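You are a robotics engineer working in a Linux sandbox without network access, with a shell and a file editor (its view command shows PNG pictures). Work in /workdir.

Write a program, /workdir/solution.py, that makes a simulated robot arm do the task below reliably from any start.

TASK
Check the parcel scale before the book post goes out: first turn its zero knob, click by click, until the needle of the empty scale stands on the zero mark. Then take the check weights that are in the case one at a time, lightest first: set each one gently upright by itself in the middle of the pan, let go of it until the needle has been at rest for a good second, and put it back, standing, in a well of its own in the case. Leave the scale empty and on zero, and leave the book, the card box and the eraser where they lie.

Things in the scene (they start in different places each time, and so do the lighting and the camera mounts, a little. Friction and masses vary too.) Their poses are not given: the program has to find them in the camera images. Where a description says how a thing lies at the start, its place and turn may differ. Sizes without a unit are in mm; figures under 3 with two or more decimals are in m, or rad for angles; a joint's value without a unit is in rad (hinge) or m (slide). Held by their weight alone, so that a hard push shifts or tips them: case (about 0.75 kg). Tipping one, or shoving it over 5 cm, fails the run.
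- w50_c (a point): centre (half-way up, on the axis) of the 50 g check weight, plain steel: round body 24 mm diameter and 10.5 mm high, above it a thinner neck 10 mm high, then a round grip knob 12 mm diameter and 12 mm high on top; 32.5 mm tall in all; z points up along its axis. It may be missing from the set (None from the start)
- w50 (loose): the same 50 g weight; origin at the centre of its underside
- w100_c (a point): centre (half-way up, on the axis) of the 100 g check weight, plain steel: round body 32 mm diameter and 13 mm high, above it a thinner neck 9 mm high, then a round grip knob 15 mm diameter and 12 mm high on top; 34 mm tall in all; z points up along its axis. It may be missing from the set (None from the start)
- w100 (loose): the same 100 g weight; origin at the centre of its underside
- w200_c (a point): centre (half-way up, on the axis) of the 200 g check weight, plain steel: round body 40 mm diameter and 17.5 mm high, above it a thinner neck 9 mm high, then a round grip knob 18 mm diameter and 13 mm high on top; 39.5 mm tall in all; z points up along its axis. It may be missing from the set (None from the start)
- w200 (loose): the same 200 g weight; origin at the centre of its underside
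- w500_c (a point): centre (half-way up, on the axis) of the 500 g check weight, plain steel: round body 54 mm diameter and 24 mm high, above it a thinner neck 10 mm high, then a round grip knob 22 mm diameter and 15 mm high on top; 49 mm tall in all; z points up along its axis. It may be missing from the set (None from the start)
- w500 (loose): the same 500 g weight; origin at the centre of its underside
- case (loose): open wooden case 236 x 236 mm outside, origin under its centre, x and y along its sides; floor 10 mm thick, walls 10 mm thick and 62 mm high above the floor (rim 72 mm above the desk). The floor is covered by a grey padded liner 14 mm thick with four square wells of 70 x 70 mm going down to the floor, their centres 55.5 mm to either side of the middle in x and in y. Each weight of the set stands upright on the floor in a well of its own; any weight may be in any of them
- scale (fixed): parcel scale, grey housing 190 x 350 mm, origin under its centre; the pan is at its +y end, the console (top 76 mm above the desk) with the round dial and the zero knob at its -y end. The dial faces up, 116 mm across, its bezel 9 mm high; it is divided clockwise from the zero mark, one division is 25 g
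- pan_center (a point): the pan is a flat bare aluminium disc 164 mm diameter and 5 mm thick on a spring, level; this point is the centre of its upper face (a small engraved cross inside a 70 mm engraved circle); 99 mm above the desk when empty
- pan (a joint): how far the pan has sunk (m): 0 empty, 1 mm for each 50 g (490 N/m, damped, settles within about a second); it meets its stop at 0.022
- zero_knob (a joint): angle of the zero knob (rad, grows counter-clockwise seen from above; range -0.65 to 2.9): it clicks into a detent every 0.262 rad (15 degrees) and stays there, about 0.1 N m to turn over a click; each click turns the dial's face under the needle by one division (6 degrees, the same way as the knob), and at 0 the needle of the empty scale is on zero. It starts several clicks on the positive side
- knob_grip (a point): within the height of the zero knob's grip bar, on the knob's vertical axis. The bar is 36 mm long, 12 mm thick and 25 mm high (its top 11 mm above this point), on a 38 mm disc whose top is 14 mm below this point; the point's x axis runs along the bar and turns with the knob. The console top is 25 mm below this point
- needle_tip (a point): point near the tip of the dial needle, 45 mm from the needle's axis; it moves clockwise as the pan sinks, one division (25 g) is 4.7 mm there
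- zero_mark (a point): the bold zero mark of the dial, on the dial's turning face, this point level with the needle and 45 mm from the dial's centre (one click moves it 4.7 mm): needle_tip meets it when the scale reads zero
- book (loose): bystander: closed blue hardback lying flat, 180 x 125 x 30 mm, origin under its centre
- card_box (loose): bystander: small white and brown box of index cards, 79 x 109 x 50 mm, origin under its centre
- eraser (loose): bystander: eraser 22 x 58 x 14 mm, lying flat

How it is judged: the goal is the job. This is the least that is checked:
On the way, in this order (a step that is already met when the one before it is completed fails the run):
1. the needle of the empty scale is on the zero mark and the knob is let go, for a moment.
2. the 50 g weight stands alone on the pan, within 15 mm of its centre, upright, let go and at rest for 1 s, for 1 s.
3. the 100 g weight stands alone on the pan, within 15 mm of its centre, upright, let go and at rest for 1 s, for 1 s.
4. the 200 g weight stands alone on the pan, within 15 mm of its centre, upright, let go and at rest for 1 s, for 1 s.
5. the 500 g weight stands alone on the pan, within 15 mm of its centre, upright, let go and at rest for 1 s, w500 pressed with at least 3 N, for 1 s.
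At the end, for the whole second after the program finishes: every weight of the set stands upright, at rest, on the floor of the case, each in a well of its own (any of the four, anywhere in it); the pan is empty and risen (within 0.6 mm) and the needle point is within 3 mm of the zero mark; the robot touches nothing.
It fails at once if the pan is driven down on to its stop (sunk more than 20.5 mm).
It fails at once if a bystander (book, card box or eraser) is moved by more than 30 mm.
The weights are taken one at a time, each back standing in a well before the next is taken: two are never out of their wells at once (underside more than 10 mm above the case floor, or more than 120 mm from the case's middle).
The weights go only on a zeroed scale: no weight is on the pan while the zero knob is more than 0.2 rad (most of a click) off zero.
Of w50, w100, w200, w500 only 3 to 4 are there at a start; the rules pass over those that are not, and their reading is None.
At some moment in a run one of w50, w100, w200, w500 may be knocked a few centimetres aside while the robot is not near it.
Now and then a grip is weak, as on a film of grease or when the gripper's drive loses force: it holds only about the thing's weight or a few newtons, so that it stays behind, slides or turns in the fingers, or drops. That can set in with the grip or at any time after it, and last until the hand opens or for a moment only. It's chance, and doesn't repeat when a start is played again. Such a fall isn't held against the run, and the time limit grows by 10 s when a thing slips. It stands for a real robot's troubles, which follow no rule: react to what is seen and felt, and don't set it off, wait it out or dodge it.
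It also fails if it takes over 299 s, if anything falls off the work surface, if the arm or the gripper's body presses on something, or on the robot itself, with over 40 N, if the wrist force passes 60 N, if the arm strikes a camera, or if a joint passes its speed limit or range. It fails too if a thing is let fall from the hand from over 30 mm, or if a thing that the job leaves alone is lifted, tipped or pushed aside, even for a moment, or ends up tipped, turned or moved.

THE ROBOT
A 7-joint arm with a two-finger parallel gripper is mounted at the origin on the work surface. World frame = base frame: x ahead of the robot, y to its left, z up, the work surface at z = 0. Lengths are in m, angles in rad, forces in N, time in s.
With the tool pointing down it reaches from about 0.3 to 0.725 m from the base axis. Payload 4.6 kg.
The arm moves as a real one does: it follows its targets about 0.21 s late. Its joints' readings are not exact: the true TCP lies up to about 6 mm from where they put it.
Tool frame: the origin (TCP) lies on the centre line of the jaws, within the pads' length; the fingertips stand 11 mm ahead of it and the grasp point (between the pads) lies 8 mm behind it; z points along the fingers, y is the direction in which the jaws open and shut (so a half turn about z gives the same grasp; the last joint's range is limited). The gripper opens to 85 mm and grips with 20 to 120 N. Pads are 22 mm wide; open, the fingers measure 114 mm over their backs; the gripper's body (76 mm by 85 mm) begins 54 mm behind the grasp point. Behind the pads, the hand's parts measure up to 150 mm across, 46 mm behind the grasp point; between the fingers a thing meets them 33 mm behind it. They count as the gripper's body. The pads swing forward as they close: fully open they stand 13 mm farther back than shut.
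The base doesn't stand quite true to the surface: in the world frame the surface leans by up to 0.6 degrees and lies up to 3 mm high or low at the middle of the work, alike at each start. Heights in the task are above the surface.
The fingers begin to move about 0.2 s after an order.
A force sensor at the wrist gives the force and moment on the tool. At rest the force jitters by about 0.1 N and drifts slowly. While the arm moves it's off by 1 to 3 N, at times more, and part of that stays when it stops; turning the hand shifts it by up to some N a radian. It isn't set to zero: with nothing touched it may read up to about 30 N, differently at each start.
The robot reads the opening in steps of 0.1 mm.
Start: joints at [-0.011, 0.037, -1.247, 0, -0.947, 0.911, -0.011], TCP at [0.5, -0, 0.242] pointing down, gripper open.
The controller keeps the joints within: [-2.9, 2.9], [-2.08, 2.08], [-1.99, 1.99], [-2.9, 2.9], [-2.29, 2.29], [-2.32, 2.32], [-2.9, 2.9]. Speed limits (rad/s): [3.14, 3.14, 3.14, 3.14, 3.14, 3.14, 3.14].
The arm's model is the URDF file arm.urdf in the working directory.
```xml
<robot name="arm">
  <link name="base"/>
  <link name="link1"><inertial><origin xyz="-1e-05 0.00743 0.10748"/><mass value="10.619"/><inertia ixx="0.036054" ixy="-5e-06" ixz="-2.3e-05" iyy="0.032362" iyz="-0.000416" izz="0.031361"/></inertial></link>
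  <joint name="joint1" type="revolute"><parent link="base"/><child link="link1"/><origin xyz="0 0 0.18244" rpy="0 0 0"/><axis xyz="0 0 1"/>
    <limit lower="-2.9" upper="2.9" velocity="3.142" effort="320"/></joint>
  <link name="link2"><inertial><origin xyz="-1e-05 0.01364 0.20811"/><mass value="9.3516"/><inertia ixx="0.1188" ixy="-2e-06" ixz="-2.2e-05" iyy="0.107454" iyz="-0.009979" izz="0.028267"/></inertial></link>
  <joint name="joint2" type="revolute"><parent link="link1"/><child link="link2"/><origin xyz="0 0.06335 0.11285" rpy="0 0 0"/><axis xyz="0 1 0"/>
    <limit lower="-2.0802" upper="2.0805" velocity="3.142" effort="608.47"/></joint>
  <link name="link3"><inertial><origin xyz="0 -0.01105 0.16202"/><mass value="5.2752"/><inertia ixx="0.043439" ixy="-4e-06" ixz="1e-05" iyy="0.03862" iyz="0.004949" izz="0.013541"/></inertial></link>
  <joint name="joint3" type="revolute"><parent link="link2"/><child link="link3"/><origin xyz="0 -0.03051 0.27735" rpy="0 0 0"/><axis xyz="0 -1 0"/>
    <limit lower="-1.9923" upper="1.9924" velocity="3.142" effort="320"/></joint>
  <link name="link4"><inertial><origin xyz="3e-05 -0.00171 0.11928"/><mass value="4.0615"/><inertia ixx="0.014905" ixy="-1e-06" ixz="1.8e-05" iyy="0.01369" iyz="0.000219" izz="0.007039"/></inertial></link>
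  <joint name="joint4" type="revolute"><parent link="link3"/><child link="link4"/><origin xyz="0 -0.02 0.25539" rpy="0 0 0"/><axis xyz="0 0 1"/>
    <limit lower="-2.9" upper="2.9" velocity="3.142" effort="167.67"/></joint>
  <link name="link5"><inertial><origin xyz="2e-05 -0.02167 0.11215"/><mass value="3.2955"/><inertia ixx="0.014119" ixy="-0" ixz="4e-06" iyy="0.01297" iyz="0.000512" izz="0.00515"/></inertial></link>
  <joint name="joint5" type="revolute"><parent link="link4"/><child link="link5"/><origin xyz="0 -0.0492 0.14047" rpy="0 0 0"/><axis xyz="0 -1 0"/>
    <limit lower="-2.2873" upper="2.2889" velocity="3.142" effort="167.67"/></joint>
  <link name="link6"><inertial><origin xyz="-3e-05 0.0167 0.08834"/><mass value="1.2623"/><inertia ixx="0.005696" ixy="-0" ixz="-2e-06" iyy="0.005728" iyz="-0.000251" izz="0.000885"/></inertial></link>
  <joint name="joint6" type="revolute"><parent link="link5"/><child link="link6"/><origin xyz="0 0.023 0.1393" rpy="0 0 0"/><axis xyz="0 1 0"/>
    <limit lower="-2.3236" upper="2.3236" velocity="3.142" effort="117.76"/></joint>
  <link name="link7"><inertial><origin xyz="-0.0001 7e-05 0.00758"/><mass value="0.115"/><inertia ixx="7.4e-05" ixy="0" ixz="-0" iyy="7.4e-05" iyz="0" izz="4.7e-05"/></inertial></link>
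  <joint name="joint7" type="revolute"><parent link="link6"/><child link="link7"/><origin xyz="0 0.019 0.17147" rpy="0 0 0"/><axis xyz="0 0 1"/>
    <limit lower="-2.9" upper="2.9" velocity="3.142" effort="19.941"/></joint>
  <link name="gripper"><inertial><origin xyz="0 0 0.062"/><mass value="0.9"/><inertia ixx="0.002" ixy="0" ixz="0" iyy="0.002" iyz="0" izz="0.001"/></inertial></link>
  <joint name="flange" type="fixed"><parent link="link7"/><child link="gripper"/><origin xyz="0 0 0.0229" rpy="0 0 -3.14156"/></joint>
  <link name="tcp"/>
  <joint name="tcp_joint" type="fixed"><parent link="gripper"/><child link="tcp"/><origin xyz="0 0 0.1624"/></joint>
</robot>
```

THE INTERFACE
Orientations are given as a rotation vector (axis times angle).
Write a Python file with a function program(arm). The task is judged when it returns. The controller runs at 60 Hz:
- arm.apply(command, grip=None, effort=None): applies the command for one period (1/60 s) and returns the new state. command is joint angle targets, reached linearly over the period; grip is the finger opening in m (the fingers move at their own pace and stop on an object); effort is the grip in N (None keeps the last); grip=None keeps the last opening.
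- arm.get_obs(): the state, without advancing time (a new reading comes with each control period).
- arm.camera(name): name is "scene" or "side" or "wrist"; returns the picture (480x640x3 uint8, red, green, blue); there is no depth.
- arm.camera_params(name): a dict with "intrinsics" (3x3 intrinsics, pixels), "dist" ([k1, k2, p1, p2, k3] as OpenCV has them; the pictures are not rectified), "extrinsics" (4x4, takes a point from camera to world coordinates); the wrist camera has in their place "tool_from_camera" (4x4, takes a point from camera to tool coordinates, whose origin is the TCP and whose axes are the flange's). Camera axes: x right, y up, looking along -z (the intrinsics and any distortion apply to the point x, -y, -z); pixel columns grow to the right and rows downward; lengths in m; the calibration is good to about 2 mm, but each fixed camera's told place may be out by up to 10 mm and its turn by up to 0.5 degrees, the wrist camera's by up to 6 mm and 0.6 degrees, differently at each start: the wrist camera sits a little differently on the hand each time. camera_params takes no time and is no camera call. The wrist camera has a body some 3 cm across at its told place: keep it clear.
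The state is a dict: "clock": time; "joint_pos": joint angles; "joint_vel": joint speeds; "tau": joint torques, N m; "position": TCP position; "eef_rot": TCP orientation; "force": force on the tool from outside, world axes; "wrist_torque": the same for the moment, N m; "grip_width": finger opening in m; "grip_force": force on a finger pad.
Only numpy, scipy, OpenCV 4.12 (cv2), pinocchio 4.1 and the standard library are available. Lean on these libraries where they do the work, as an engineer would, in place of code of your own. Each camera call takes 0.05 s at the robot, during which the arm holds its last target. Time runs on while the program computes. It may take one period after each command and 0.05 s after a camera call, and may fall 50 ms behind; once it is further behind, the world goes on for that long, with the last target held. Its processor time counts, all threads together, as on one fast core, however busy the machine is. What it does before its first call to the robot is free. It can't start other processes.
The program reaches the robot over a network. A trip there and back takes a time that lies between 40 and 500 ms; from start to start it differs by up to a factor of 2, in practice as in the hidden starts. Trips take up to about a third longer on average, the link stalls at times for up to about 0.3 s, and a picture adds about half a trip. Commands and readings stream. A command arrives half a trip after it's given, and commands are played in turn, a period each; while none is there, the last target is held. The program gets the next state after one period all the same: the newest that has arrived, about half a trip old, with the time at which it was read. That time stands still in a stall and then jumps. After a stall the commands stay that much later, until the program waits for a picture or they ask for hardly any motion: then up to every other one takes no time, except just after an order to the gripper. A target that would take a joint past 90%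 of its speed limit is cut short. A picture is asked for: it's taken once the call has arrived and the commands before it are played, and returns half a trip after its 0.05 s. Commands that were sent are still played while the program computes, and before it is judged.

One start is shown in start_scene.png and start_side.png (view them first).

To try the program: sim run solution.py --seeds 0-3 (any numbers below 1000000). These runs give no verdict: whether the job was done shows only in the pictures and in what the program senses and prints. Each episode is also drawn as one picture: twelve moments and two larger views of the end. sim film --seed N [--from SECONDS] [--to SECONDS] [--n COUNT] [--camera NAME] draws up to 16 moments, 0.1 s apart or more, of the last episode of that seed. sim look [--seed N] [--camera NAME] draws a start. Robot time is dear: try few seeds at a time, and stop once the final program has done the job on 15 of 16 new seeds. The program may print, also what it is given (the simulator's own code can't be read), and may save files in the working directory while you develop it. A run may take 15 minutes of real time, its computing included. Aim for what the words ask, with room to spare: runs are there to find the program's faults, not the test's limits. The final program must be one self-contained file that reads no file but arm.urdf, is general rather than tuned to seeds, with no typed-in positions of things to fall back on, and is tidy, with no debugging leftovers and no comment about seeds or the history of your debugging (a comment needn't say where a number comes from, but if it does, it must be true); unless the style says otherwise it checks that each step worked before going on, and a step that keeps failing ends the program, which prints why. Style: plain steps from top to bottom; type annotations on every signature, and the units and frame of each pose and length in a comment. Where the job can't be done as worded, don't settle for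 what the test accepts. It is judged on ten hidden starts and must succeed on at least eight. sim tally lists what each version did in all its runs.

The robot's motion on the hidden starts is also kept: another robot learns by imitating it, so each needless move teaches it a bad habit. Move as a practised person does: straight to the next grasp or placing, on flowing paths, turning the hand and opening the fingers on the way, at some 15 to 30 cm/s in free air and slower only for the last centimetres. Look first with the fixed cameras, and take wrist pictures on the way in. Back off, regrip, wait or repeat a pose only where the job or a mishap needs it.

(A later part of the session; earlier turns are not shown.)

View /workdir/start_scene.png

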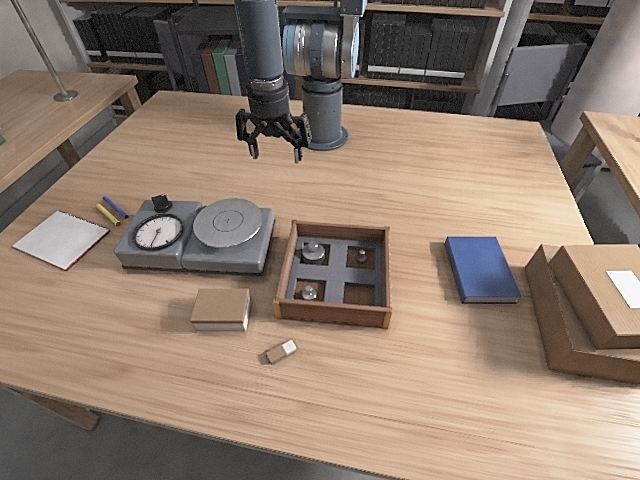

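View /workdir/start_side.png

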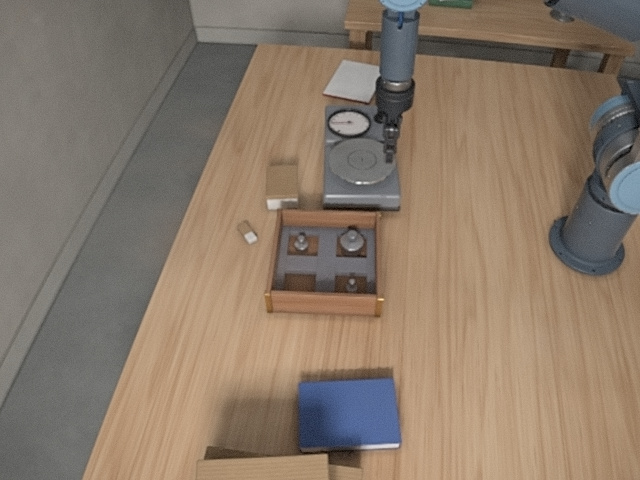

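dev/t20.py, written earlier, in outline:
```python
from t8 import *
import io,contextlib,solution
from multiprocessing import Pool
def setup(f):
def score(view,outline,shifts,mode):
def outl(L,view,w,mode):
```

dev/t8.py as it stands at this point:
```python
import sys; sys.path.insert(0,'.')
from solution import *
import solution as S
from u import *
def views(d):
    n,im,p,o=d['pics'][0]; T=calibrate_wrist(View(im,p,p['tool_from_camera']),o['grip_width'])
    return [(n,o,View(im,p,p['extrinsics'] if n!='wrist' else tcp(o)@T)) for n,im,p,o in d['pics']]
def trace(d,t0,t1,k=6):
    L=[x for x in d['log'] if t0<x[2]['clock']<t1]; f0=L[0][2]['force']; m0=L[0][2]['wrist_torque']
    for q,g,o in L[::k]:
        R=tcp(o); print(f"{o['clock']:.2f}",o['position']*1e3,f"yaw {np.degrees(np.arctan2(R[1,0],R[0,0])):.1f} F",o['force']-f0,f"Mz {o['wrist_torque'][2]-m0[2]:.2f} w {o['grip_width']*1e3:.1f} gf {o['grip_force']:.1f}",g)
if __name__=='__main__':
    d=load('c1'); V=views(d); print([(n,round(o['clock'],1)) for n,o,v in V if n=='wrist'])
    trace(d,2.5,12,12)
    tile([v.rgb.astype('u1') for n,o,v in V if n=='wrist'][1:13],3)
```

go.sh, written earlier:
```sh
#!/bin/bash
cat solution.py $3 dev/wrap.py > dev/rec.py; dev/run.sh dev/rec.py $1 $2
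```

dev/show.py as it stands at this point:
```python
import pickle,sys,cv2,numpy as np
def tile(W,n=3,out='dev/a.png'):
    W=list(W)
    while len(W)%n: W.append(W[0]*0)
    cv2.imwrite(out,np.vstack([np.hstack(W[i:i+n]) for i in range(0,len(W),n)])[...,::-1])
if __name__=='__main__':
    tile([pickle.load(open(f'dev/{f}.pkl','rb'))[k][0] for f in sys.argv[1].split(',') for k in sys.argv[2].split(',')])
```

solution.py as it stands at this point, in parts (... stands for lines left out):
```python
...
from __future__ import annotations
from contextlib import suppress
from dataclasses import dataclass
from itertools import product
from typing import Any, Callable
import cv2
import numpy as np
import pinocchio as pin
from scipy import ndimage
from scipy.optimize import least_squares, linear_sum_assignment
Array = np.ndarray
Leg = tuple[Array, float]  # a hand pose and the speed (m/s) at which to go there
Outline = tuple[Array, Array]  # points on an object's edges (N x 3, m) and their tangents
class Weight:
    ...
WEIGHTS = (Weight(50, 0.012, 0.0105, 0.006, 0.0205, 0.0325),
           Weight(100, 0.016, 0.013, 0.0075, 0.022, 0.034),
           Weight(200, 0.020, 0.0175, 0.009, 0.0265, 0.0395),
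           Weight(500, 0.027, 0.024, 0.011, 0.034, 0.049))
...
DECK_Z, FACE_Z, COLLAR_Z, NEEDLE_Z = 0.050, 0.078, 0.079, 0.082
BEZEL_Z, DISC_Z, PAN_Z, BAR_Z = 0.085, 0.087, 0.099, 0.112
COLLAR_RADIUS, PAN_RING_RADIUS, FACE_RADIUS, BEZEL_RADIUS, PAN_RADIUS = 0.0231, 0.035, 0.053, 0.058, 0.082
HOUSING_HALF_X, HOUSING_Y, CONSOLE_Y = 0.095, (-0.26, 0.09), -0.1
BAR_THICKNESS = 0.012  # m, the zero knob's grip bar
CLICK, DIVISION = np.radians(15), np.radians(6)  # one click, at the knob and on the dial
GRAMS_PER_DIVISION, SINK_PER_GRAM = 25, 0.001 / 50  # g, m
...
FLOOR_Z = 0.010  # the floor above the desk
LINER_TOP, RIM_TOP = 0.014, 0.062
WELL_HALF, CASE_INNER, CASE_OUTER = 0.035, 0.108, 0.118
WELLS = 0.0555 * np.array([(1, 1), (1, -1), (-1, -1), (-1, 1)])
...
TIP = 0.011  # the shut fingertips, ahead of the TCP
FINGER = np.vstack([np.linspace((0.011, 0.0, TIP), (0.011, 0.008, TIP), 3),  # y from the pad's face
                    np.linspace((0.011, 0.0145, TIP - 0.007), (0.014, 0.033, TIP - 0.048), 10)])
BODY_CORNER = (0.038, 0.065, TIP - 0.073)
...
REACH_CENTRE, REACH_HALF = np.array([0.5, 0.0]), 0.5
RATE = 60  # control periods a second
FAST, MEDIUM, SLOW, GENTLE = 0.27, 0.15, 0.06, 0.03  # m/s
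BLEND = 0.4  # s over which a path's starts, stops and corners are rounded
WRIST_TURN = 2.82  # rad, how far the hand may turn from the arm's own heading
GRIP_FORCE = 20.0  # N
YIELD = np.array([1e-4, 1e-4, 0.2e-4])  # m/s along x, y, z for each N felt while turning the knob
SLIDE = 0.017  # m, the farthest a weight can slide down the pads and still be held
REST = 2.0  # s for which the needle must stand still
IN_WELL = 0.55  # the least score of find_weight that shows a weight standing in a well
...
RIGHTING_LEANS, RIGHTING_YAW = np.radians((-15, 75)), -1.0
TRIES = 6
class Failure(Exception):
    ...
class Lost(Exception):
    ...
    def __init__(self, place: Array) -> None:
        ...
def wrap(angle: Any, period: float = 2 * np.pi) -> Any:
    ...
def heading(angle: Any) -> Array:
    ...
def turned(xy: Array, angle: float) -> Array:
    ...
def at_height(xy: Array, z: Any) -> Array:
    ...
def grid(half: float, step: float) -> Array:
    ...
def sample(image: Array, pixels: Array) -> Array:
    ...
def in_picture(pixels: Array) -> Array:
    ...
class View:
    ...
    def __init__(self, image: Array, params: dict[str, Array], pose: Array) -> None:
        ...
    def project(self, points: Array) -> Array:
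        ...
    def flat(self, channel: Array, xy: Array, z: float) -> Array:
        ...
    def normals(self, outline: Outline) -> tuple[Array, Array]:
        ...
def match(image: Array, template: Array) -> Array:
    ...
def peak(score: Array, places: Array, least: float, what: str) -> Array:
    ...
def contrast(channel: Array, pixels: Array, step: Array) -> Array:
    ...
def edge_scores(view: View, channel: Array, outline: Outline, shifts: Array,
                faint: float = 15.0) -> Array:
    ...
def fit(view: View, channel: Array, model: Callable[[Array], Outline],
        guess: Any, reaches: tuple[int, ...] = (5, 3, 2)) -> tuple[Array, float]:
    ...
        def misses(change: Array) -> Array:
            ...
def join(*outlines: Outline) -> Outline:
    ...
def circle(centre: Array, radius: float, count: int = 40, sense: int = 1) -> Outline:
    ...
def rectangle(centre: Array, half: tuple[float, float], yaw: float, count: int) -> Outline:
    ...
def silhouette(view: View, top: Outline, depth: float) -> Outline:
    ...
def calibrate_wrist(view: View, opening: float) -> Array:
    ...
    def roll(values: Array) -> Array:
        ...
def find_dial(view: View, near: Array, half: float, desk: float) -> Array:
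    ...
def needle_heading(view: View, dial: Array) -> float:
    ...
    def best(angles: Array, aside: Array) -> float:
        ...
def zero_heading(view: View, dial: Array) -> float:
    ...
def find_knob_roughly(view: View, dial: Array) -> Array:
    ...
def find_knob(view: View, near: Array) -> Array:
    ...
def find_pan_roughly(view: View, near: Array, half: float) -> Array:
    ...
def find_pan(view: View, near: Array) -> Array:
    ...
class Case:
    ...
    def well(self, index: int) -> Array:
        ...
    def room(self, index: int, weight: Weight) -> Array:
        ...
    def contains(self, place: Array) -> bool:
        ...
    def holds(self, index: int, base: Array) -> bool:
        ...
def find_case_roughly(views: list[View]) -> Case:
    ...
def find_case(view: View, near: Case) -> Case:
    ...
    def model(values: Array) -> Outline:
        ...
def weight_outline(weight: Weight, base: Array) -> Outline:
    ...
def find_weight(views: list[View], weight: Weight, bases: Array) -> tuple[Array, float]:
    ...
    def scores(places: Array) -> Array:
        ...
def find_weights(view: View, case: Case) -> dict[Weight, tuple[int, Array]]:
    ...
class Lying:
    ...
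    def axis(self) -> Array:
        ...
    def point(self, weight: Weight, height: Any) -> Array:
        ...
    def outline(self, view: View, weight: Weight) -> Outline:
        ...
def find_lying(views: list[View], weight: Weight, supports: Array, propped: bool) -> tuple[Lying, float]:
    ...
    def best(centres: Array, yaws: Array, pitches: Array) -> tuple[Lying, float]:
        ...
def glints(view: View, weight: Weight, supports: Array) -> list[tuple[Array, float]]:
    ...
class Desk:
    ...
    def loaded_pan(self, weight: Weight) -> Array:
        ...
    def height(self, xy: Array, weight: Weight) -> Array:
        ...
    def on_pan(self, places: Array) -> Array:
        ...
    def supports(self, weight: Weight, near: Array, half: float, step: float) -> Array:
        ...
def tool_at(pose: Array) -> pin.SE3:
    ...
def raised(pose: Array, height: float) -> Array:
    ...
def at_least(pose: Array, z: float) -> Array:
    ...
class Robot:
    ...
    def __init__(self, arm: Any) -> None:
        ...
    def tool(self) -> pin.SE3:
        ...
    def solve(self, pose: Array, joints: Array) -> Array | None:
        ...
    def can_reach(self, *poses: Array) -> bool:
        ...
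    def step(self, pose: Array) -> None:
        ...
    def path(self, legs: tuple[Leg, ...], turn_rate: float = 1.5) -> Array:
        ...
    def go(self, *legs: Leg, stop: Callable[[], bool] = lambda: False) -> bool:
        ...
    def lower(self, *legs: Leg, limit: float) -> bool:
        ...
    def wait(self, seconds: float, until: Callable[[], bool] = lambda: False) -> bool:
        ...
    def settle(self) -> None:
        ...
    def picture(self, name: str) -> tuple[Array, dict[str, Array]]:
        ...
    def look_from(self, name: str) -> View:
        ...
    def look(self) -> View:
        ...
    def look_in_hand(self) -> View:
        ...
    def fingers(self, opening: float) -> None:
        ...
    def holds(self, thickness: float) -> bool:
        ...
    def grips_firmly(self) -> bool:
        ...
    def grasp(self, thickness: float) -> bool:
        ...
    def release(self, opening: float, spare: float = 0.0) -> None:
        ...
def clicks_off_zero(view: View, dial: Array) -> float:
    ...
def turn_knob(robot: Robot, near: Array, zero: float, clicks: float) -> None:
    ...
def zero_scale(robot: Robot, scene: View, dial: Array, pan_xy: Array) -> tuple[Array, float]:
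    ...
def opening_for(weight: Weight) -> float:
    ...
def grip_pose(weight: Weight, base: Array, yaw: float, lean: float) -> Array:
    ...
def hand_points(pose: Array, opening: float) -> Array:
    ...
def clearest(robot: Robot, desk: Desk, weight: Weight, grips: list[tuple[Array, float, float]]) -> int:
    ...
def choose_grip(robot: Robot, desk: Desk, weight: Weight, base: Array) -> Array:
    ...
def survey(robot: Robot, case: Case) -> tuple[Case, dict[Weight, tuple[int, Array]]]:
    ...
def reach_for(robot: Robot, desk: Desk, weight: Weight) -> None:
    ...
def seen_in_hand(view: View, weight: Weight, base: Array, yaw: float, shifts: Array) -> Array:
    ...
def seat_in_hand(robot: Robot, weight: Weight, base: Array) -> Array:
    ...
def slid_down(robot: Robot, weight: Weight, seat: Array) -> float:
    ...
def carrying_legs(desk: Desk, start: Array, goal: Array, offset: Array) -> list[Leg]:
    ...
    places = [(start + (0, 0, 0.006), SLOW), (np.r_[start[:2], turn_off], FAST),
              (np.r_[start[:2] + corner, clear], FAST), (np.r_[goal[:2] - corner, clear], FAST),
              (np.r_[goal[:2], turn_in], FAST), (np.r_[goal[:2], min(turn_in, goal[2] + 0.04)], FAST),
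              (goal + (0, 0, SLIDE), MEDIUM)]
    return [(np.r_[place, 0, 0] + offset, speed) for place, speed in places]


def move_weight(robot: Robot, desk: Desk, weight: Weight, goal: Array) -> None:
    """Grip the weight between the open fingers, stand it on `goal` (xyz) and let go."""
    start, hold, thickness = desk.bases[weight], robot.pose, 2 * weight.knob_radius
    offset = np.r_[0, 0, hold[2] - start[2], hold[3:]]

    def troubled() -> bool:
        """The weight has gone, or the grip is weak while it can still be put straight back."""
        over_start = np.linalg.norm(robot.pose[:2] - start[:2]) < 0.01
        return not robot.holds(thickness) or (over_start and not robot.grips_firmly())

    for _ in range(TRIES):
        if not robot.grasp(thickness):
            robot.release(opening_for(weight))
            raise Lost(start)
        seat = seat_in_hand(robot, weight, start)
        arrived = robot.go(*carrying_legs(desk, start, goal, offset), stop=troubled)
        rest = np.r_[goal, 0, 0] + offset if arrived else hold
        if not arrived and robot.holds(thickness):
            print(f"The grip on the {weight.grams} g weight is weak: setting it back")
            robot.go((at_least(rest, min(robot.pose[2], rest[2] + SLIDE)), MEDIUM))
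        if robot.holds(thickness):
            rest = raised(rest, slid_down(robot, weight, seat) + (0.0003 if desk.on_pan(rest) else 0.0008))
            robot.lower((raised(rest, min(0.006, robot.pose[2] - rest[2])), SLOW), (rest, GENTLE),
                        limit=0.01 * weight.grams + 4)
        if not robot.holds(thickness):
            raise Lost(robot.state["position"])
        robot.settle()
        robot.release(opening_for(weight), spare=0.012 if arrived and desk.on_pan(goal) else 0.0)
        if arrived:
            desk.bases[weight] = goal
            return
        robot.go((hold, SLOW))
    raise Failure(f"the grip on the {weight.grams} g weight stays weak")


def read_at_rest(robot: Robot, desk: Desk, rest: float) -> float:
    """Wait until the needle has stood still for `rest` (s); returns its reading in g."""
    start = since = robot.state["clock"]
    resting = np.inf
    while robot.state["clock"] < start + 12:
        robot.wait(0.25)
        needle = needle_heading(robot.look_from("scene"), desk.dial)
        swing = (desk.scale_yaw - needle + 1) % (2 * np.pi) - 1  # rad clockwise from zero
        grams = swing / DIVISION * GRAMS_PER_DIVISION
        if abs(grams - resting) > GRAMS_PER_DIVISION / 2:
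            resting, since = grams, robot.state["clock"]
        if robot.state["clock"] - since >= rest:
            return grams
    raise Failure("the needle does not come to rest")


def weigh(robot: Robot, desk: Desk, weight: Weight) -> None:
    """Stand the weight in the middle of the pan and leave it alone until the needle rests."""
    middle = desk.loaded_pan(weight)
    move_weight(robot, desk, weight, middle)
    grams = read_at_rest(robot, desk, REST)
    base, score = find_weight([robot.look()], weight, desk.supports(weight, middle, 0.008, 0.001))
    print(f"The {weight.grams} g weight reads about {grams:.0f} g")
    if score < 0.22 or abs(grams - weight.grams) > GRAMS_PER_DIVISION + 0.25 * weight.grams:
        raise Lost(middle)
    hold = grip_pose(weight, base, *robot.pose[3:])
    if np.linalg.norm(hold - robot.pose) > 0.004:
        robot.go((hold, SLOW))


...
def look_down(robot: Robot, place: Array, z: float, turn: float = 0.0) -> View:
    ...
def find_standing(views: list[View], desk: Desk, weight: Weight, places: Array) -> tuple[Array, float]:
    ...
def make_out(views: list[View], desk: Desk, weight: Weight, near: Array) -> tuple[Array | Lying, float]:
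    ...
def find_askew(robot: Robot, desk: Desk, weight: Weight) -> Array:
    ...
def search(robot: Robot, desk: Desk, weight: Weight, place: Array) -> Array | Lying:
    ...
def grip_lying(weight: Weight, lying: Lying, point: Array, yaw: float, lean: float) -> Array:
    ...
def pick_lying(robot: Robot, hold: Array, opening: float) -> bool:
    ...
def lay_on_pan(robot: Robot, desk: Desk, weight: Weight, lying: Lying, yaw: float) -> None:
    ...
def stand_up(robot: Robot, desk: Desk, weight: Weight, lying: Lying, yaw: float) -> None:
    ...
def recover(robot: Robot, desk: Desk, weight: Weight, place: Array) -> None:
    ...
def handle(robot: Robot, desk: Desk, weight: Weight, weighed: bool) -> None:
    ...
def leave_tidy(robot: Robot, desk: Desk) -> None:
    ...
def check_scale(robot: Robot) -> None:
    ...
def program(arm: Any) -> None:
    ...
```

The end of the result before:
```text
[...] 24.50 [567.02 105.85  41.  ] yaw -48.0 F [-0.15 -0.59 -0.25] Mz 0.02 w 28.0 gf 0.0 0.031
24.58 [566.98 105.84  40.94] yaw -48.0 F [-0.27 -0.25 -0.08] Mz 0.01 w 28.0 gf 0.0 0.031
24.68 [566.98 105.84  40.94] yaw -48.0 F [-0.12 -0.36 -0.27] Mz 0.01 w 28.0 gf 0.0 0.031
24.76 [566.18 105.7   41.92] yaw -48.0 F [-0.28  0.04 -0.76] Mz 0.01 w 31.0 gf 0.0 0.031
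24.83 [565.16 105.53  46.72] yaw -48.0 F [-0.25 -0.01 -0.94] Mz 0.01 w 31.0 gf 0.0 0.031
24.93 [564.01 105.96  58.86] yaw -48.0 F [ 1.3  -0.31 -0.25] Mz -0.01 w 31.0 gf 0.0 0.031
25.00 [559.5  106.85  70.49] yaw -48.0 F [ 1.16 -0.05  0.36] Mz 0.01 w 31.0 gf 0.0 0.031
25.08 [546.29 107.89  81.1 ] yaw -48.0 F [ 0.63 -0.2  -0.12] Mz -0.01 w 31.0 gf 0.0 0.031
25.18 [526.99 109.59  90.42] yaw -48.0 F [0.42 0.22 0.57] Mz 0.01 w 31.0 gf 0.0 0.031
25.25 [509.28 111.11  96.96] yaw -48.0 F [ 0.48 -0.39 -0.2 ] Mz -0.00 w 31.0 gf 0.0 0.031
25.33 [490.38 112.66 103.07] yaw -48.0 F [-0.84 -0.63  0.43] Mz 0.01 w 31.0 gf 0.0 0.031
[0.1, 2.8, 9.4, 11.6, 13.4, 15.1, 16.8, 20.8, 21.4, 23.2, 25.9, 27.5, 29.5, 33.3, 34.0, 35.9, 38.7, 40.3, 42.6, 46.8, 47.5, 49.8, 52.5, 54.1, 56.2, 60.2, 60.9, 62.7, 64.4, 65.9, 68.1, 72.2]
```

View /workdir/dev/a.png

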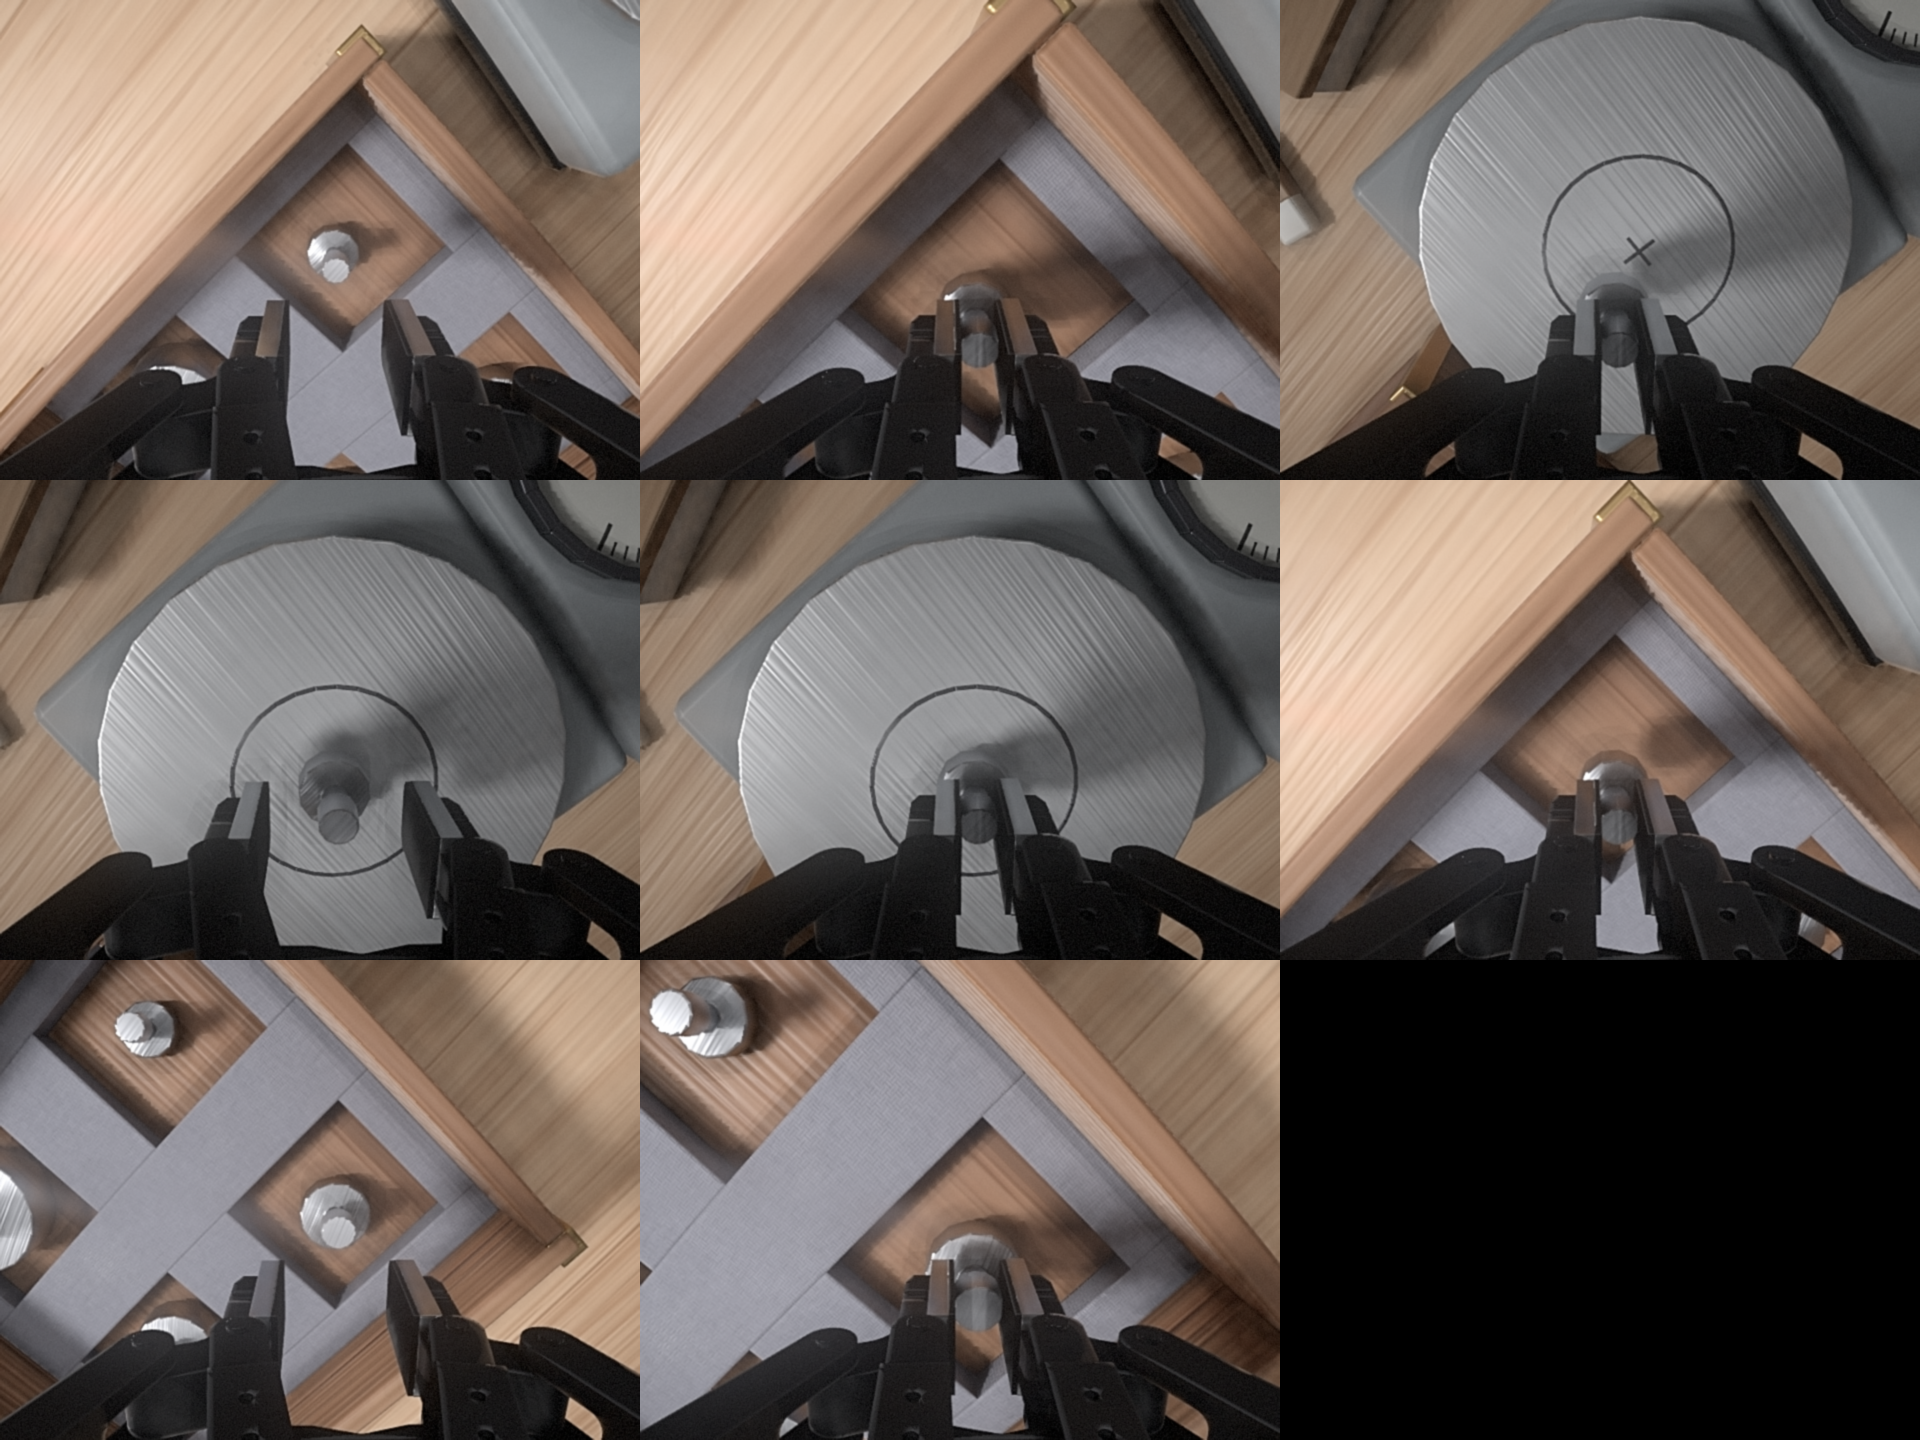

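```bash
cd /workdir && cat > dev/t25.py <<'EOF'
from t20 import *
for f in ['k37','k38','k39','k40','m103','m106']+[f'g{i}' for i in (17,18,19,21,22,24)]:
    desk,_=setup(f); d=load(f); V=[(o,v) for n,o,v in views(d) if n=='wrist']; out=[]
    L=d['log']; t=np.array([o['clock'] for q,g,o in L]); F=np.array([o['force'][2] for q,g,o in L])
    for i in range(4,len(V)-4):
        (o0,v0),(o1,v1),(o2,v2),(o3,v3),(o4,v4)=V[i:i+5]
        if o0['grip_force']>10 and o0['position'][2]<0.07 and o1['grip_force']>10 and o2['grip_force']==0 and o3['grip_force']>10 and o4['grip_force']>10:
            w=min(WEIGHTS,key=lambda w:abs(2*w.knob_radius-o0['grip_width']-0.0013)); R=tcp(o0); yaw=np.arctan2(R[1,0],R[0,0])
            z=w.knob_bottom-0.002+TIP
            sh=at_height(turned(grid(0.004,0.0002).reshape(-1,2)*(1,.5),yaw),0); b=o0['position']-(0,0,z)
            seat=sh[seen_in_hand(v0,w,b,yaw,sh).argmax()]-(0,0,z)
            sl=np.arange(-0.005,0.008,0.0001); r=[]
            for o,v in V[i+1:i+5]:
                s=seen_in_hand(v,w,o['position']+seat,yaw,np.outer(sl,(0,0,-1))); r.append(round(1e3*sl[s.argmax()],1))
            m=(t>o4['clock'])&(t<o4['clock']+1.5)
            out.append(f"{w.grams}: {r[0]:.1f} rel {r[1]:.1f} grip {r[2]:.1f} {r[3]:.1f} F{F[m].max()-F[m][0]:.0f}")
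    print(f,round(desk.pan[2],4),round(desk.case.centre[2],4),' | '.join(out))
EOF
python3 dev/t25.py
```

```text
k37 0.1015 0.0115 50: -0.2 rel 7.5 grip -2.6 -2.2 F1 | 100: 4.7 rel 5.2 grip 1.8 2.9 F1 | 500: 0.4 rel -3.9 grip -2.8 -1.7 F6
k38 0.1019 0.0102 50: 0.6 rel 0.2 grip 0.0 -0.5 F1 | 100: -0.3 rel 0.4 grip 0.5 -0.1 F1 | 200: 1.1 rel -0.2 grip -0.1 -0.1 F3 | 500: 0.1 rel 0.7 grip 0.7 0.0 F6
k39 0.1016 0.0128 50: -0.7 rel -2.2 grip -2.3 -1.0 F1 | 200: -0.6 rel -4.9 grip -4.8 -2.4 F3 | 500: 0.4 rel 1.2 grip 0.6 -0.1 F6
k40 0.1026 0.0122 100: -0.1 rel 7.3 grip 0.9 1.6 F6
m103 0.1014 0.0115 50: 0.1 rel 7.9 grip 0.2 0.8 F1 | 100: 0.9 rel -0.5 grip -0.9 -1.8 F2 | 200: -0.8 rel -0.6 grip -0.9 -0.2 F2 | 500: 1.0 rel -0.3 grip 0.1 -0.3 F6
m106 0.1033 0.0109 50: 0.5 rel 2.4 grip 2.5 2.1 F22 | 100: 0.4 rel -1.3 grip -1.2 0.9 F2 | 200: 0.8 rel -0.3 grip -1.4 0.5 F2
g17 0.1017 0.0118 50: 0.3 rel 4.7 grip -0.2 -0.1 F1 | 100: -0.5 rel -3.6 grip -3.3 -3.1 F2 | 200: 0.4 rel -2.2 grip -1.8 -0.4 F3 | 500: -1.1 rel -3.6 grip -2.8 -1.2 F6
g18 0.1018 0.0106 50: -0.4 rel 6.1 grip -1.1 -0.7 F1 | 100: -0.2 rel -0.2 grip -0.8 -0.9 F2 | 200: -1.5 rel 6.7 grip -0.8 -1.1 F3 | 500: 0.7 rel 1.2 grip 1.2 0.8 F6
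g19 0.1024 0.0113 50: -0.7 rel 7.4 grip -1.7 -1.8 F1 | 100: -1.3 rel 6.8 grip 0.4 0.6 F10 | 500: 0.2 rel -0.8 grip -0.2 0.1 F6
g21 0.101 0.0137 50: -0.3 rel 5.9 grip -2.0 -2.6 F1 | 100: 2.2 rel 0.6 grip 0.6 0.1 F1 | 200: 0.3 rel -1.8 grip -1.1 -0.3 F3 | 500: 1.0 rel -2.8 grip -1.4 -3.4 F6
g22 0.1018 0.0126 50: 0.1 rel 1.0 grip -3.5 1.0 F10 | 100: -1.4 rel 6.6 grip -4.5 -2.3 F1 | 200: -1.4 rel -3.9 grip -3.8 -0.7 F2 | 500: -0.2 rel -2.3 grip -4.4 -1.7 F6
g24 0.1024 0.0112 50: -1.0 rel 7.8 grip 0.8 -0.4 F1 | 200: -0.5 rel 3.4 grip 2.8 3.3 F20 | 500: 0.8 rel 0.1 grip 0.2 0.5 F6
```

```bash
cd /workdir && cat > dev/p6.py <<'EOF'
s=open('solution.py').read()
def rep(a,b):
    global s
    assert s.count(a)==1,(s.count(a),a)
    s=s.replace(a,b)
i=s.index('def read_at_rest('); j=s.index('def weigh(')
s=s[:i]+s[j:]
rep('''def move_weight(''','''def read_needle(robot: Robot, desk: Desk) -> float:
    """The zeroed scale's reading (g), from the scene camera."""
    needle = needle_heading(robot.look_from("scene"), desk.dial)
    swing = (desk.scale_yaw - needle + 1) % (2 * np.pi) - 1  # rad clockwise from zero
    return swing / DIVISION * GRAMS_PER_DIVISION


def read_at_rest(robot: Robot, desk: Desk, rest: float) -> float:
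    """Wait until the needle has stood still for `rest` (s); returns its reading in g."""
    start = since = robot.state["clock"]
    resting = np.inf
    while robot.state["clock"] < start + 12:
        robot.wait(0.25)
        grams = read_needle(robot, desk)
        if abs(grams - resting) > GRAMS_PER_DIVISION / 2:
            resting, since = grams, robot.state["clock"]
        if robot.state["clock"] - since >= rest:
            return grams
    raise Failure("the needle does not come to rest")


def bed_on_pan(robot: Robot, desk: Desk, weight: Weight, depth: float) -> None:
    """See to it that the pan bears the held weight, whose underside is `depth` (m) below the TCP.
    The needle tells how far the pan has sunk, and so how high it is when empty."""
    for _ in range(4):
        sunk = read_needle(robot, desk) * SINK_PER_GRAM
        short = weight.grams * SINK_PER_GRAM - sunk
        print("DBG bed", round(short*1e3,2), round(1e3*(robot.state["position"][2] - depth + sunk - desk.pan[2]),2), round(1e3*(robot.state["position"][2]-robot.pose[2]),2))
        if short < 0.0005:
            desk.pan[2] = robot.state["position"][2] - depth + sunk
            return
        robot.go((raised(robot.pose, -min(short + 0.001, 0.0025)), GENTLE))
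        robot.settle()
    raise Failure(f"the pan does not take up the {weight.grams} g weight")


def move_weight(''')
rep('''        rest = np.r_[goal, 0, 0] + offset if arrived else hold
''','''        rest, slide = np.r_[goal, 0, 0] + offset if arrived else hold, 0.0
''')
rep('''            rest = raised(rest, slid_down(robot, weight, seat) + (0.0003 if desk.on_pan(rest) else 0.0008))
''','''            slide = slid_down(robot, weight, seat)
            rest = raised(rest, slide + (-0.001 if desk.on_pan(rest) else 0.0004))  # the pan gives way
''')
rep('''        robot.release(opening_for(weight), spare=0.012 if arrived and desk.on_pan(goal) else 0.0)
        if arrived:
            desk.bases[weight] = goal
            return
''','''        if arrived and desk.on_pan(goal):
            bed_on_pan(robot, desk, weight, offset[2] + slide)
            robot.release(opening_for(weight), spare=0.012)
            desk.bases[weight] = desk.loaded_pan(weight)
            return
        robot.release(opening_for(weight))
        if arrived:
            desk.bases[weight] = goal
            return
''')
rep('''    middle = desk.loaded_pan(weight)
    move_weight(robot, desk, weight, middle)
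''','''    move_weight(robot, desk, weight, desk.loaded_pan(weight))
    middle = desk.bases[weight]
''')
rep("if np.linalg.norm(hold - robot.pose) > 0.004:","if np.abs(hold - robot.pose).max() > 0.004:")
open('solution.py','w').write(s)
EOF
python3 dev/p6.py; dev/go.sh 106,41,42 n; cat > dev/t26.py <<'EOF'
from t8 import *
for f in sys.argv[1:]:
    L=pickle.load(open(f'dev/{f}.pkl','rb'))['log']; t=np.array([o['clock'] for q,g,o in L]); F=np.array([o['force'][2] for q,g,o in L]); gf=np.array([o['grip_force'] for q,g,o in L]); z=np.array([o['position'][2] for q,g,o in L])
    out=[]
    for i in np.where((gf[1:]<1)&(gf[:-1]>=1)&(z[1:]<0.07))[0]:
        out.append(f"t{t[i]:.0f} before {F[i-25:i].max()-F[i+8]:.1f}")
    print(f,out)
EOF
python3 dev/t26.py n106 n41 n42
```

```text
seed 106: ran (74.0 s, 1.32 s of it while the program computed)
  peaks (forces smoothed over 0.04 s; joint_speed as a share of its limit): {'wrist_N': 13.95, 'joint_speed': 0.62}
  printed:
    Turning the zero knob by 7.0 clicks
    The grip on the 50 g weight is weak: setting it back
    DBG bed 1.29 -1.92 0.37
    DBG bed -0.53 -2.31 0.46
    The 50 g weight reads about 48 g
    DBG bed -5.02 4.46 0.44
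    The 100 g weight reads about 93 g
    DBG bed 2.27 -2.82 0.44
    DBG bed -0.15 -2.84 0.51
    The 200 g weight reads about 196 g
    DBG bed 0.21 -0.7 0.51
    The 500 g weight reads about 498 g
    Done: the scale is empty and on zero, and the weights are back in the case
seed 41: ran (59.49 s, 1.29 s of it while the program computed)
  peaks (forces smoothed over 0.04 s; joint_speed as a share of its limit): {'wrist_N': 22.1, 'joint_speed': 0.57}
  printed:
    Turning the zero knob by 6.0 clicks
    DBG bed -3.54 2.99 0.45
    The 50 g weight reads about 48 g
    The grip on the 200 g weight is weak: setting it back
    DBG bed 2.12 -2.77 0.35
    DBG bed -0.24 -2.86 0.4
    The 200 g weight reads about 204 g
    DBG bed -5.07 4.52 0.45
    The 500 g weight reads about 504 g
    Done: the scale is empty and on zero, and the weights are back in the case
seed 42: ran (72.41 s, 1.46 s of it while the program computed)
  peaks (forces smoothed over 0.04 s; joint_speed as a share of its limit): {'wrist_N': 17.84, 'joint_speed': 0.6}
  printed:
    Turning the zero knob by 7.0 clicks
    DBG bed -2.27 1.71 0.44
    The 50 g weight reads about 47 g
    DBG bed 1.1 -1.66 0.44
    DBG bed -0.77 -1.82 0.51
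    The 100 g weight reads about 96 g
    DBG bed -1.78 1.19 0.41
    The 200 g weight reads about 198 g
    DBG bed -2.21 1.69 0.48
    The 500 g weight reads about 500 g
    Done: the scale is empty and on zero, and the weights are back in the case
seed 41 drawn, picture: /workdir/pics/film_91_41.png
seed 42 drawn, picture: /workdir/pics/film_91_42.png
seed 106 drawn, picture: /workdir/pics/film_91_106.png
3 run
n106 ['t17 before -0.3', 't28 before -0.4', 't42 before -0.5', 't56 before -1.7', 't59 before -11.2', 't70 before -4.9']
n41 ['t25 before -0.5', 't30 before 1.2', 't41 before -2.0', 't55 before 13.1']
n42 ['t26 before -0.4', 't41 before -0.8', 't55 before -1.7', 't68 before -4.9']
```

```bash
cd /workdir && cat > dev/t27.py <<'EOF'
from t20 import *
for f in sys.argv[1:]:
    desk,_=setup(f); d=load(f); L=d['log']; print(f,'pan',desk.pan[2].round(4),'case',desk.case.centre[2].round(4))
    t=np.array([o['clock'] for q,g,o in L]); F=np.array([o['force'][2] for q,g,o in L]); gf=np.array([o['grip_force'] for q,g,o in L]); P=np.array([o['position'] for q,g,o in L]); W=np.array([o['grip_width'] for q,g,o in L])
    lab,n=ndimage.label(gf>0.5)
    for k in range(2,n+1):
        I=np.where(lab==k)[0]; a,b=I[0],I[-1]
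        if len(I)<10: continue
        w=min(WEIGHTS,key=lambda w:abs(2*w.knob_radius-W[a+8]-0.0013)); z=w.knob_bottom-0.002+TIP
        e=lambda i:1e3*(P[i,2]-z+(w.grams*SINK_PER_GRAM if P[i,2]>0.1 else 0))
        print(f"  {w.grams} t{t[a]:.1f} grip {e(a):.1f}->{e(a+8):.1f} dF {F[a+8]-F[a-6]:.1f} | release {e(b):.1f} dF {F[b-4]-F[b+8]+w.grams*.0098:.1f}",(P[a,:2]*1e3).round())
EOF
python3 dev/t27.py n106 n41 n42
```

```text
n106 pan 0.1031 case 0.011
  50 t14.8 grip 10.9->10.8 dF 5.7 | release 14.8 dF -0.0 [570. 110.]
  50 t18.0 grip 10.6->10.6 dF 3.7 | release 99.8 dF 0.9 [570. 110.]
  50 t25.2 grip 99.7->99.7 dF 0.1 | release 10.1 dF -0.2 [600. -91.]
  100 t31.4 grip 13.7->13.7 dF 9.6 | release 99.8 dF 3.3 [456. 113.]
  100 t38.6 grip 105.0->105.2 dF 0.2 | release 13.9 dF -0.1 [601. -91.]
  200 t45.1 grip 10.6->10.6 dF 10.6 | release 101.8 dF 2.3 [467. 216.]
  200 t52.5 grip 101.6->101.6 dF 0.2 | release 10.1 dF 0.1 [600. -91.]
  500 t59.2 grip 10.8->10.8 dF 11.6 | release 101.5 dF 5.0 [576. 219.]
  500 t66.2 grip 101.3->101.3 dF 0.1 | release 10.7 dF -0.2 [600. -91.]
n41 pan 0.1013 case 0.0141
  50 t14.8 grip 13.9->13.8 dF 6.1 | release 100.3 dF 2.6 [582. 157.]
  50 t21.5 grip 100.0->100.0 dF 0.0 | release 10.1 dF -0.1 [ 574. -102.]
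  200 t27.9 grip 12.6->12.3 dF 1.2 | release 12.2 dF 2.9 [690. 137.]
  200 t30.4 grip 12.2->12.2 dF 5.5 | release 100.8 dF 2.4 [690. 137.]
  200 t37.9 grip 100.7->100.7 dF 0.1 | release 12.1 dF -0.0 [ 574. -102.]
  500 t44.3 grip 13.7->13.7 dF 12.5 | release 103.7 dF 7.5 [591. 266.]
  500 t51.4 grip 103.4->103.4 dF -0.0 | release 12.6 dF 17.9 [ 574. -102.]
n42 pan 0.1015 case 0.0118
  50 t15.1 grip 11.8->11.8 dF 6.0 | release 100.4 dF 1.9 [530. 273.]
  50 t22.4 grip 100.2->100.2 dF 0.0 | release 9.3 dF -0.1 [ 585. -100.]
  100 t29.5 grip 11.7->11.7 dF 7.2 | release 99.9 dF 1.7 [659. 173.]
  100 t37.0 grip 99.8->99.8 dF 0.2 | release 10.5 dF 0.1 [ 585. -100.]
  200 t43.8 grip 12.1->12.1 dF 9.6 | release 100.2 dF 3.2 [642. 286.]
  200 t51.0 grip 100.1->100.1 dF 0.2 | release 10.0 dF 0.1 [ 585. -100.]
  500 t58.1 grip 13.4->13.4 dF 15.1 | release 101.4 dF 6.0 [544. 157.]
  500 t64.7 grip 101.2->101.2 dF 0.3 | release 10.9 dF -0.1 [ 585. -100.]
```

```bash
cd /workdir && cat > dev/p7.py <<'EOF'
s=open('solution.py').read()
def rep(a,b):
    global s
    assert s.count(a)==1,(s.count(a),a)
    s=s.replace(a,b)
i=s.index('def bed_on_pan('); j=s.index('def move_weight(')
s=s[:i]+'''def bed_on_pan(robot: Robot, desk: Desk, weight: Weight) -> float:
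    """See to it, by the needle, that the pan bears the held weight. Returns the TCP's height (m)
    at which the pan would bear exactly that."""
    for _ in range(4):
        short = (weight.grams - read_needle(robot, desk)) * SINK_PER_GRAM
        if short < 0.0005:
            return robot.state["position"][2] - short
        robot.go((raised(robot.pose, -min(short + 0.001, 0.0025)), GENTLE))
        robot.settle()
    raise Failure(f"the pan does not take up the {weight.grams} g weight")


'''+s[j:]
rep("(-0.001 if desk.on_pan(rest) else 0.0004))  # the pan gives way","(-0.0005 if desk.on_pan(rest) else 0.0006))  # the pan gives way")
rep('''        if arrived and desk.on_pan(goal):
            bed_on_pan(robot, desk, weight, offset[2] + slide)
            robot.release(opening_for(weight), spare=0.012)
            desk.bases[weight] = desk.loaded_pan(weight)
            return
        robot.release(opening_for(weight))
        if arrived:
''','''        weighing = arrived and desk.on_pan(goal)
        if weighing:
            borne = bed_on_pan(robot, desk, weight)
            if not slide:  # the weight's own height is known better this way than the pan's by sight
                goal = np.r_[goal[:2], borne - offset[2]]
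        robot.release(opening_for(weight), spare=0.012 if weighing else 0.0)
        if arrived:
''')
rep('''    base, score = find_weight([robot.look()], weight, desk.supports(weight, middle, 0.008, 0.001))
''','''    around = middle + at_height(grid(0.008, 0.001).reshape(-1, 2), 0)
    base, score = find_weight([robot.look()], weight, around)
''')
open('solution.py','w').write(s)
EOF
python3 dev/p7.py; sed -n '/^def bed_on_pan/,/^# -.*after a slip/p' solution.py; dev/go.sh 41,43,44 o; python3 dev/t27.py o41 o43 o44
```

```text
def bed_on_pan(robot: Robot, desk: Desk, weight: Weight) -> float:
    """See to it, by the needle, that the pan bears the held weight. Returns the TCP's height (m)
    at which the pan would bear exactly that."""
    for _ in range(4):
        short = (weight.grams - read_needle(robot, desk)) * SINK_PER_GRAM
        if short < 0.0005:
            return robot.state["position"][2] - short
        robot.go((raised(robot.pose, -min(short + 0.001, 0.0025)), GENTLE))
        robot.settle()
    raise Failure(f"the pan does not take up the {weight.grams} g weight")


def move_weight(robot: Robot, desk: Desk, weight: Weight, goal: Array) -> None:
    """Grip the weight between the open fingers, stand it on `goal` (xyz) and let go."""
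    start, hold, thickness = desk.bases[weight], robot.pose, 2 * weight.knob_radius
    offset = np.r_[0, 0, hold[2] - start[2], hold[3:]]

    def troubled() -> bool:
        """The weight has gone, or the grip is weak while it can still be put straight back."""
        over_start = np.linalg.norm(robot.pose[:2] - start[:2]) < 0.01
        return not robot.holds(thickness) or (over_start and not robot.grips_firmly())

    for _ in range(TRIES):
        if not robot.grasp(thickness):
            robot.release(opening_for(weight))
            raise Lost(start)
        seat = seat_in_hand(robot, weight, start)
        arrived = robot.go(*carrying_legs(desk, start, goal, offset), stop=troubled)
        rest, slide = np.r_[goal, 0, 0] + offset if arrived else hold, 0.0
        if not arrived and robot.holds(thickness):
            print(f"The grip on the {weight.grams} g weight is weak: setting it back")
            robot.go((at_least(rest, min(robot.pose[2], rest[2] + SLIDE)), MEDIUM))
        if robot.holds(thickness):
            slide = slid_down(robot, weight, seat)
            rest = raised(rest, slide + (-0.0005 if desk.on_pan(rest) else 0.0006))  # the pan gives way
            robot.lower((raised(rest, min(0.006, robot.pose[2] - rest[2])), SLOW), (rest, GENTLE),
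                        limit=0.01 * weight.grams + 4)
        if not robot.holds(thickness):
            raise Lost(robot.state["position"])
        robot.settle()
        weighing = arrived and desk.on_pan(goal)
        if weighing:
            borne = bed_on_pan(robot, desk, weight)
            if not slide:  # the weight's own height is known better this way than the pan's by sight
                goal = np.r_[goal[:2], borne - offset[2]]
        robot.release(opening_for(weight), spare=0.012 if weighing else 0.0)
        if arrived:
            desk.bases[weight] = goal
            return
        robot.go((hold, SLOW))
    raise Failure(f"the grip on the {weight.grams} g weight stays weak")


def weigh(robot: Robot, desk: Desk, weight: Weight) -> None:
    """Stand the weight in the middle of the pan and leave it alone until the needle rests."""
    move_weight(robot, desk, weight, desk.loaded_pan(weight))
    middle = desk.bases[weight]
    grams = read_at_rest(robot, desk, REST)
    around = middle + at_height(grid(0.008, 0.001).reshape(-1, 2), 0)
    base, score = find_weight([robot.look()], weight, around)
    print(f"The {weight.grams} g weight reads about {grams:.0f} g")
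    if score < 0.22 or abs(grams - weight.grams) > GRAMS_PER_DIVISION + 0.25 * weight.grams:
        raise Lost(middle)
    hold = grip_pose(weight, base, *robot.pose[3:])
    if np.abs(hold - robot.pose).max() > 0.004:
        robot.go((hold, SLOW))


# ---------------------------------------------------------------- after a slip
seed 41: ran (56.43 s, 1.25 s of it while the program computed)
  peaks (forces smoothed over 0.04 s; joint_speed as a share of its limit): {'wrist_N': 22.11, 'joint_speed': 0.57}
  printed:
    Turning the zero knob by 6.0 clicks
    The 50 g weight reads about 47 g
    The 200 g weight reads about 202 g
    The 500 g weight reads about 502 g
    Done: the scale is empty and on zero, and the weights are back in the case
seed 43: ran (74.62 s, 1.43 s of it while the program computed)
  peaks (forces smoothed over 0.04 s; joint_speed as a share of its limit): {'wrist_N': 20.81, 'joint_speed': 0.46}
  printed:
    Turning the zero knob by 4.0 clicks
    The 50 g weight reads about 46 g
    The grip on the 100 g weight is weak: setting it back
    The 100 g weight reads about 93 g
    The 200 g weight reads about 193 g
    The 500 g weight reads about 502 g
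    Done: the scale is empty and on zero, and the weights are back in the case
seed 44: ran (58.73 s, 1.18 s of it while the program computed)
  peaks (forces smoothed over 0.04 s; joint_speed as a share of its limit): {'wrist_N': 21.3, 'joint_speed': 0.55}
  printed:
    Turning the zero knob by 5.0 clicks
    The 50 g weight reads about 46 g
    The 100 g weight reads about 96 g
    The 500 g weight reads about 499 g
    Done: the scale is empty and on zero, and the weights are back in the case
seed 41 drawn, picture: /workdir/pics/film_94_41.png
seed 43 drawn, picture: /workdir/pics/film_94_43.png
seed 44 drawn, picture: /workdir/pics/film_94_44.png
3 run
o41 pan 0.1014 case 0.0143
  50 t14.8 grip 13.9->13.9 dF 6.2 | release 100.8 dF 2.3 [582. 157.]
  50 t21.5 grip 100.6->100.5 dF 0.1 | release 10.9 dF -0.2 [ 574. -102.]
  200 t27.9 grip 12.8->12.8 dF 11.3 | release 100.8 dF 2.4 [690. 138.]
  200 t34.9 grip 100.7->100.7 dF 0.3 | release 11.8 dF -0.2 [ 574. -102.]
  500 t41.5 grip 13.5->13.5 dF 13.1 | release 100.8 dF 6.6 [591. 266.]
  500 t48.5 grip 100.6->100.5 dF 0.2 | release 10.4 dF -0.0 [ 574. -102.]
o43 pan 0.1016 case 0.0119
  50 t14.1 grip 12.2->12.1 dF 5.7 | release 100.9 dF 1.4 [598. 233.]
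  50 t21.1 grip 100.8->100.8 dF 0.1 | release 11.0 dF 0.3 [ 574. -120.]
  100 t27.9 grip 10.9->10.8 dF 0.3 | release 10.5 dF 1.2 [617. 350.]
  100 t30.1 grip 10.7->10.7 dF 5.0 | release 100.9 dF 1.4 [617. 350.]
  100 t37.3 grip 100.8->100.8 dF -0.0 | release 10.8 dF 0.3 [ 574. -120.]
  200 t44.7 grip 12.2->12.2 dF 11.1 | release 100.9 dF 3.6 [506. 245.]
  200 t52.0 grip 100.7->100.7 dF 0.0 | release 9.7 dF 0.0 [ 573. -120.]
  500 t58.6 grip 11.8->11.9 dF 13.6 | release 101.0 dF 6.1 [503. 360.]
  500 t66.3 grip 100.7->100.7 dF 0.2 | release 9.5 dF 0.2 [ 573. -120.]
o44 pan 0.101 case 0.0114
  50 t14.7 grip 11.2->11.2 dF -0.4 | release 100.4 dF 1.5 [526. 353.]
  50 t22.3 grip 100.2->100.2 dF -0.1 | release 9.8 dF -0.1 [ 538. -111.]
  100 t29.6 grip 10.6->10.6 dF 8.9 | release 100.4 dF 1.5 [514. 234.]
  100 t36.6 grip 100.2->100.2 dF 0.2 | release 9.7 dF -0.1 [ 538. -111.]
  500 t43.3 grip 9.9->9.9 dF 14.8 | release 100.4 dF 5.7 [411. 250.]
  500 t50.5 grip 100.1->100.1 dF 0.3 | release 8.6 dF 0.3 [ 538. -111.]
```

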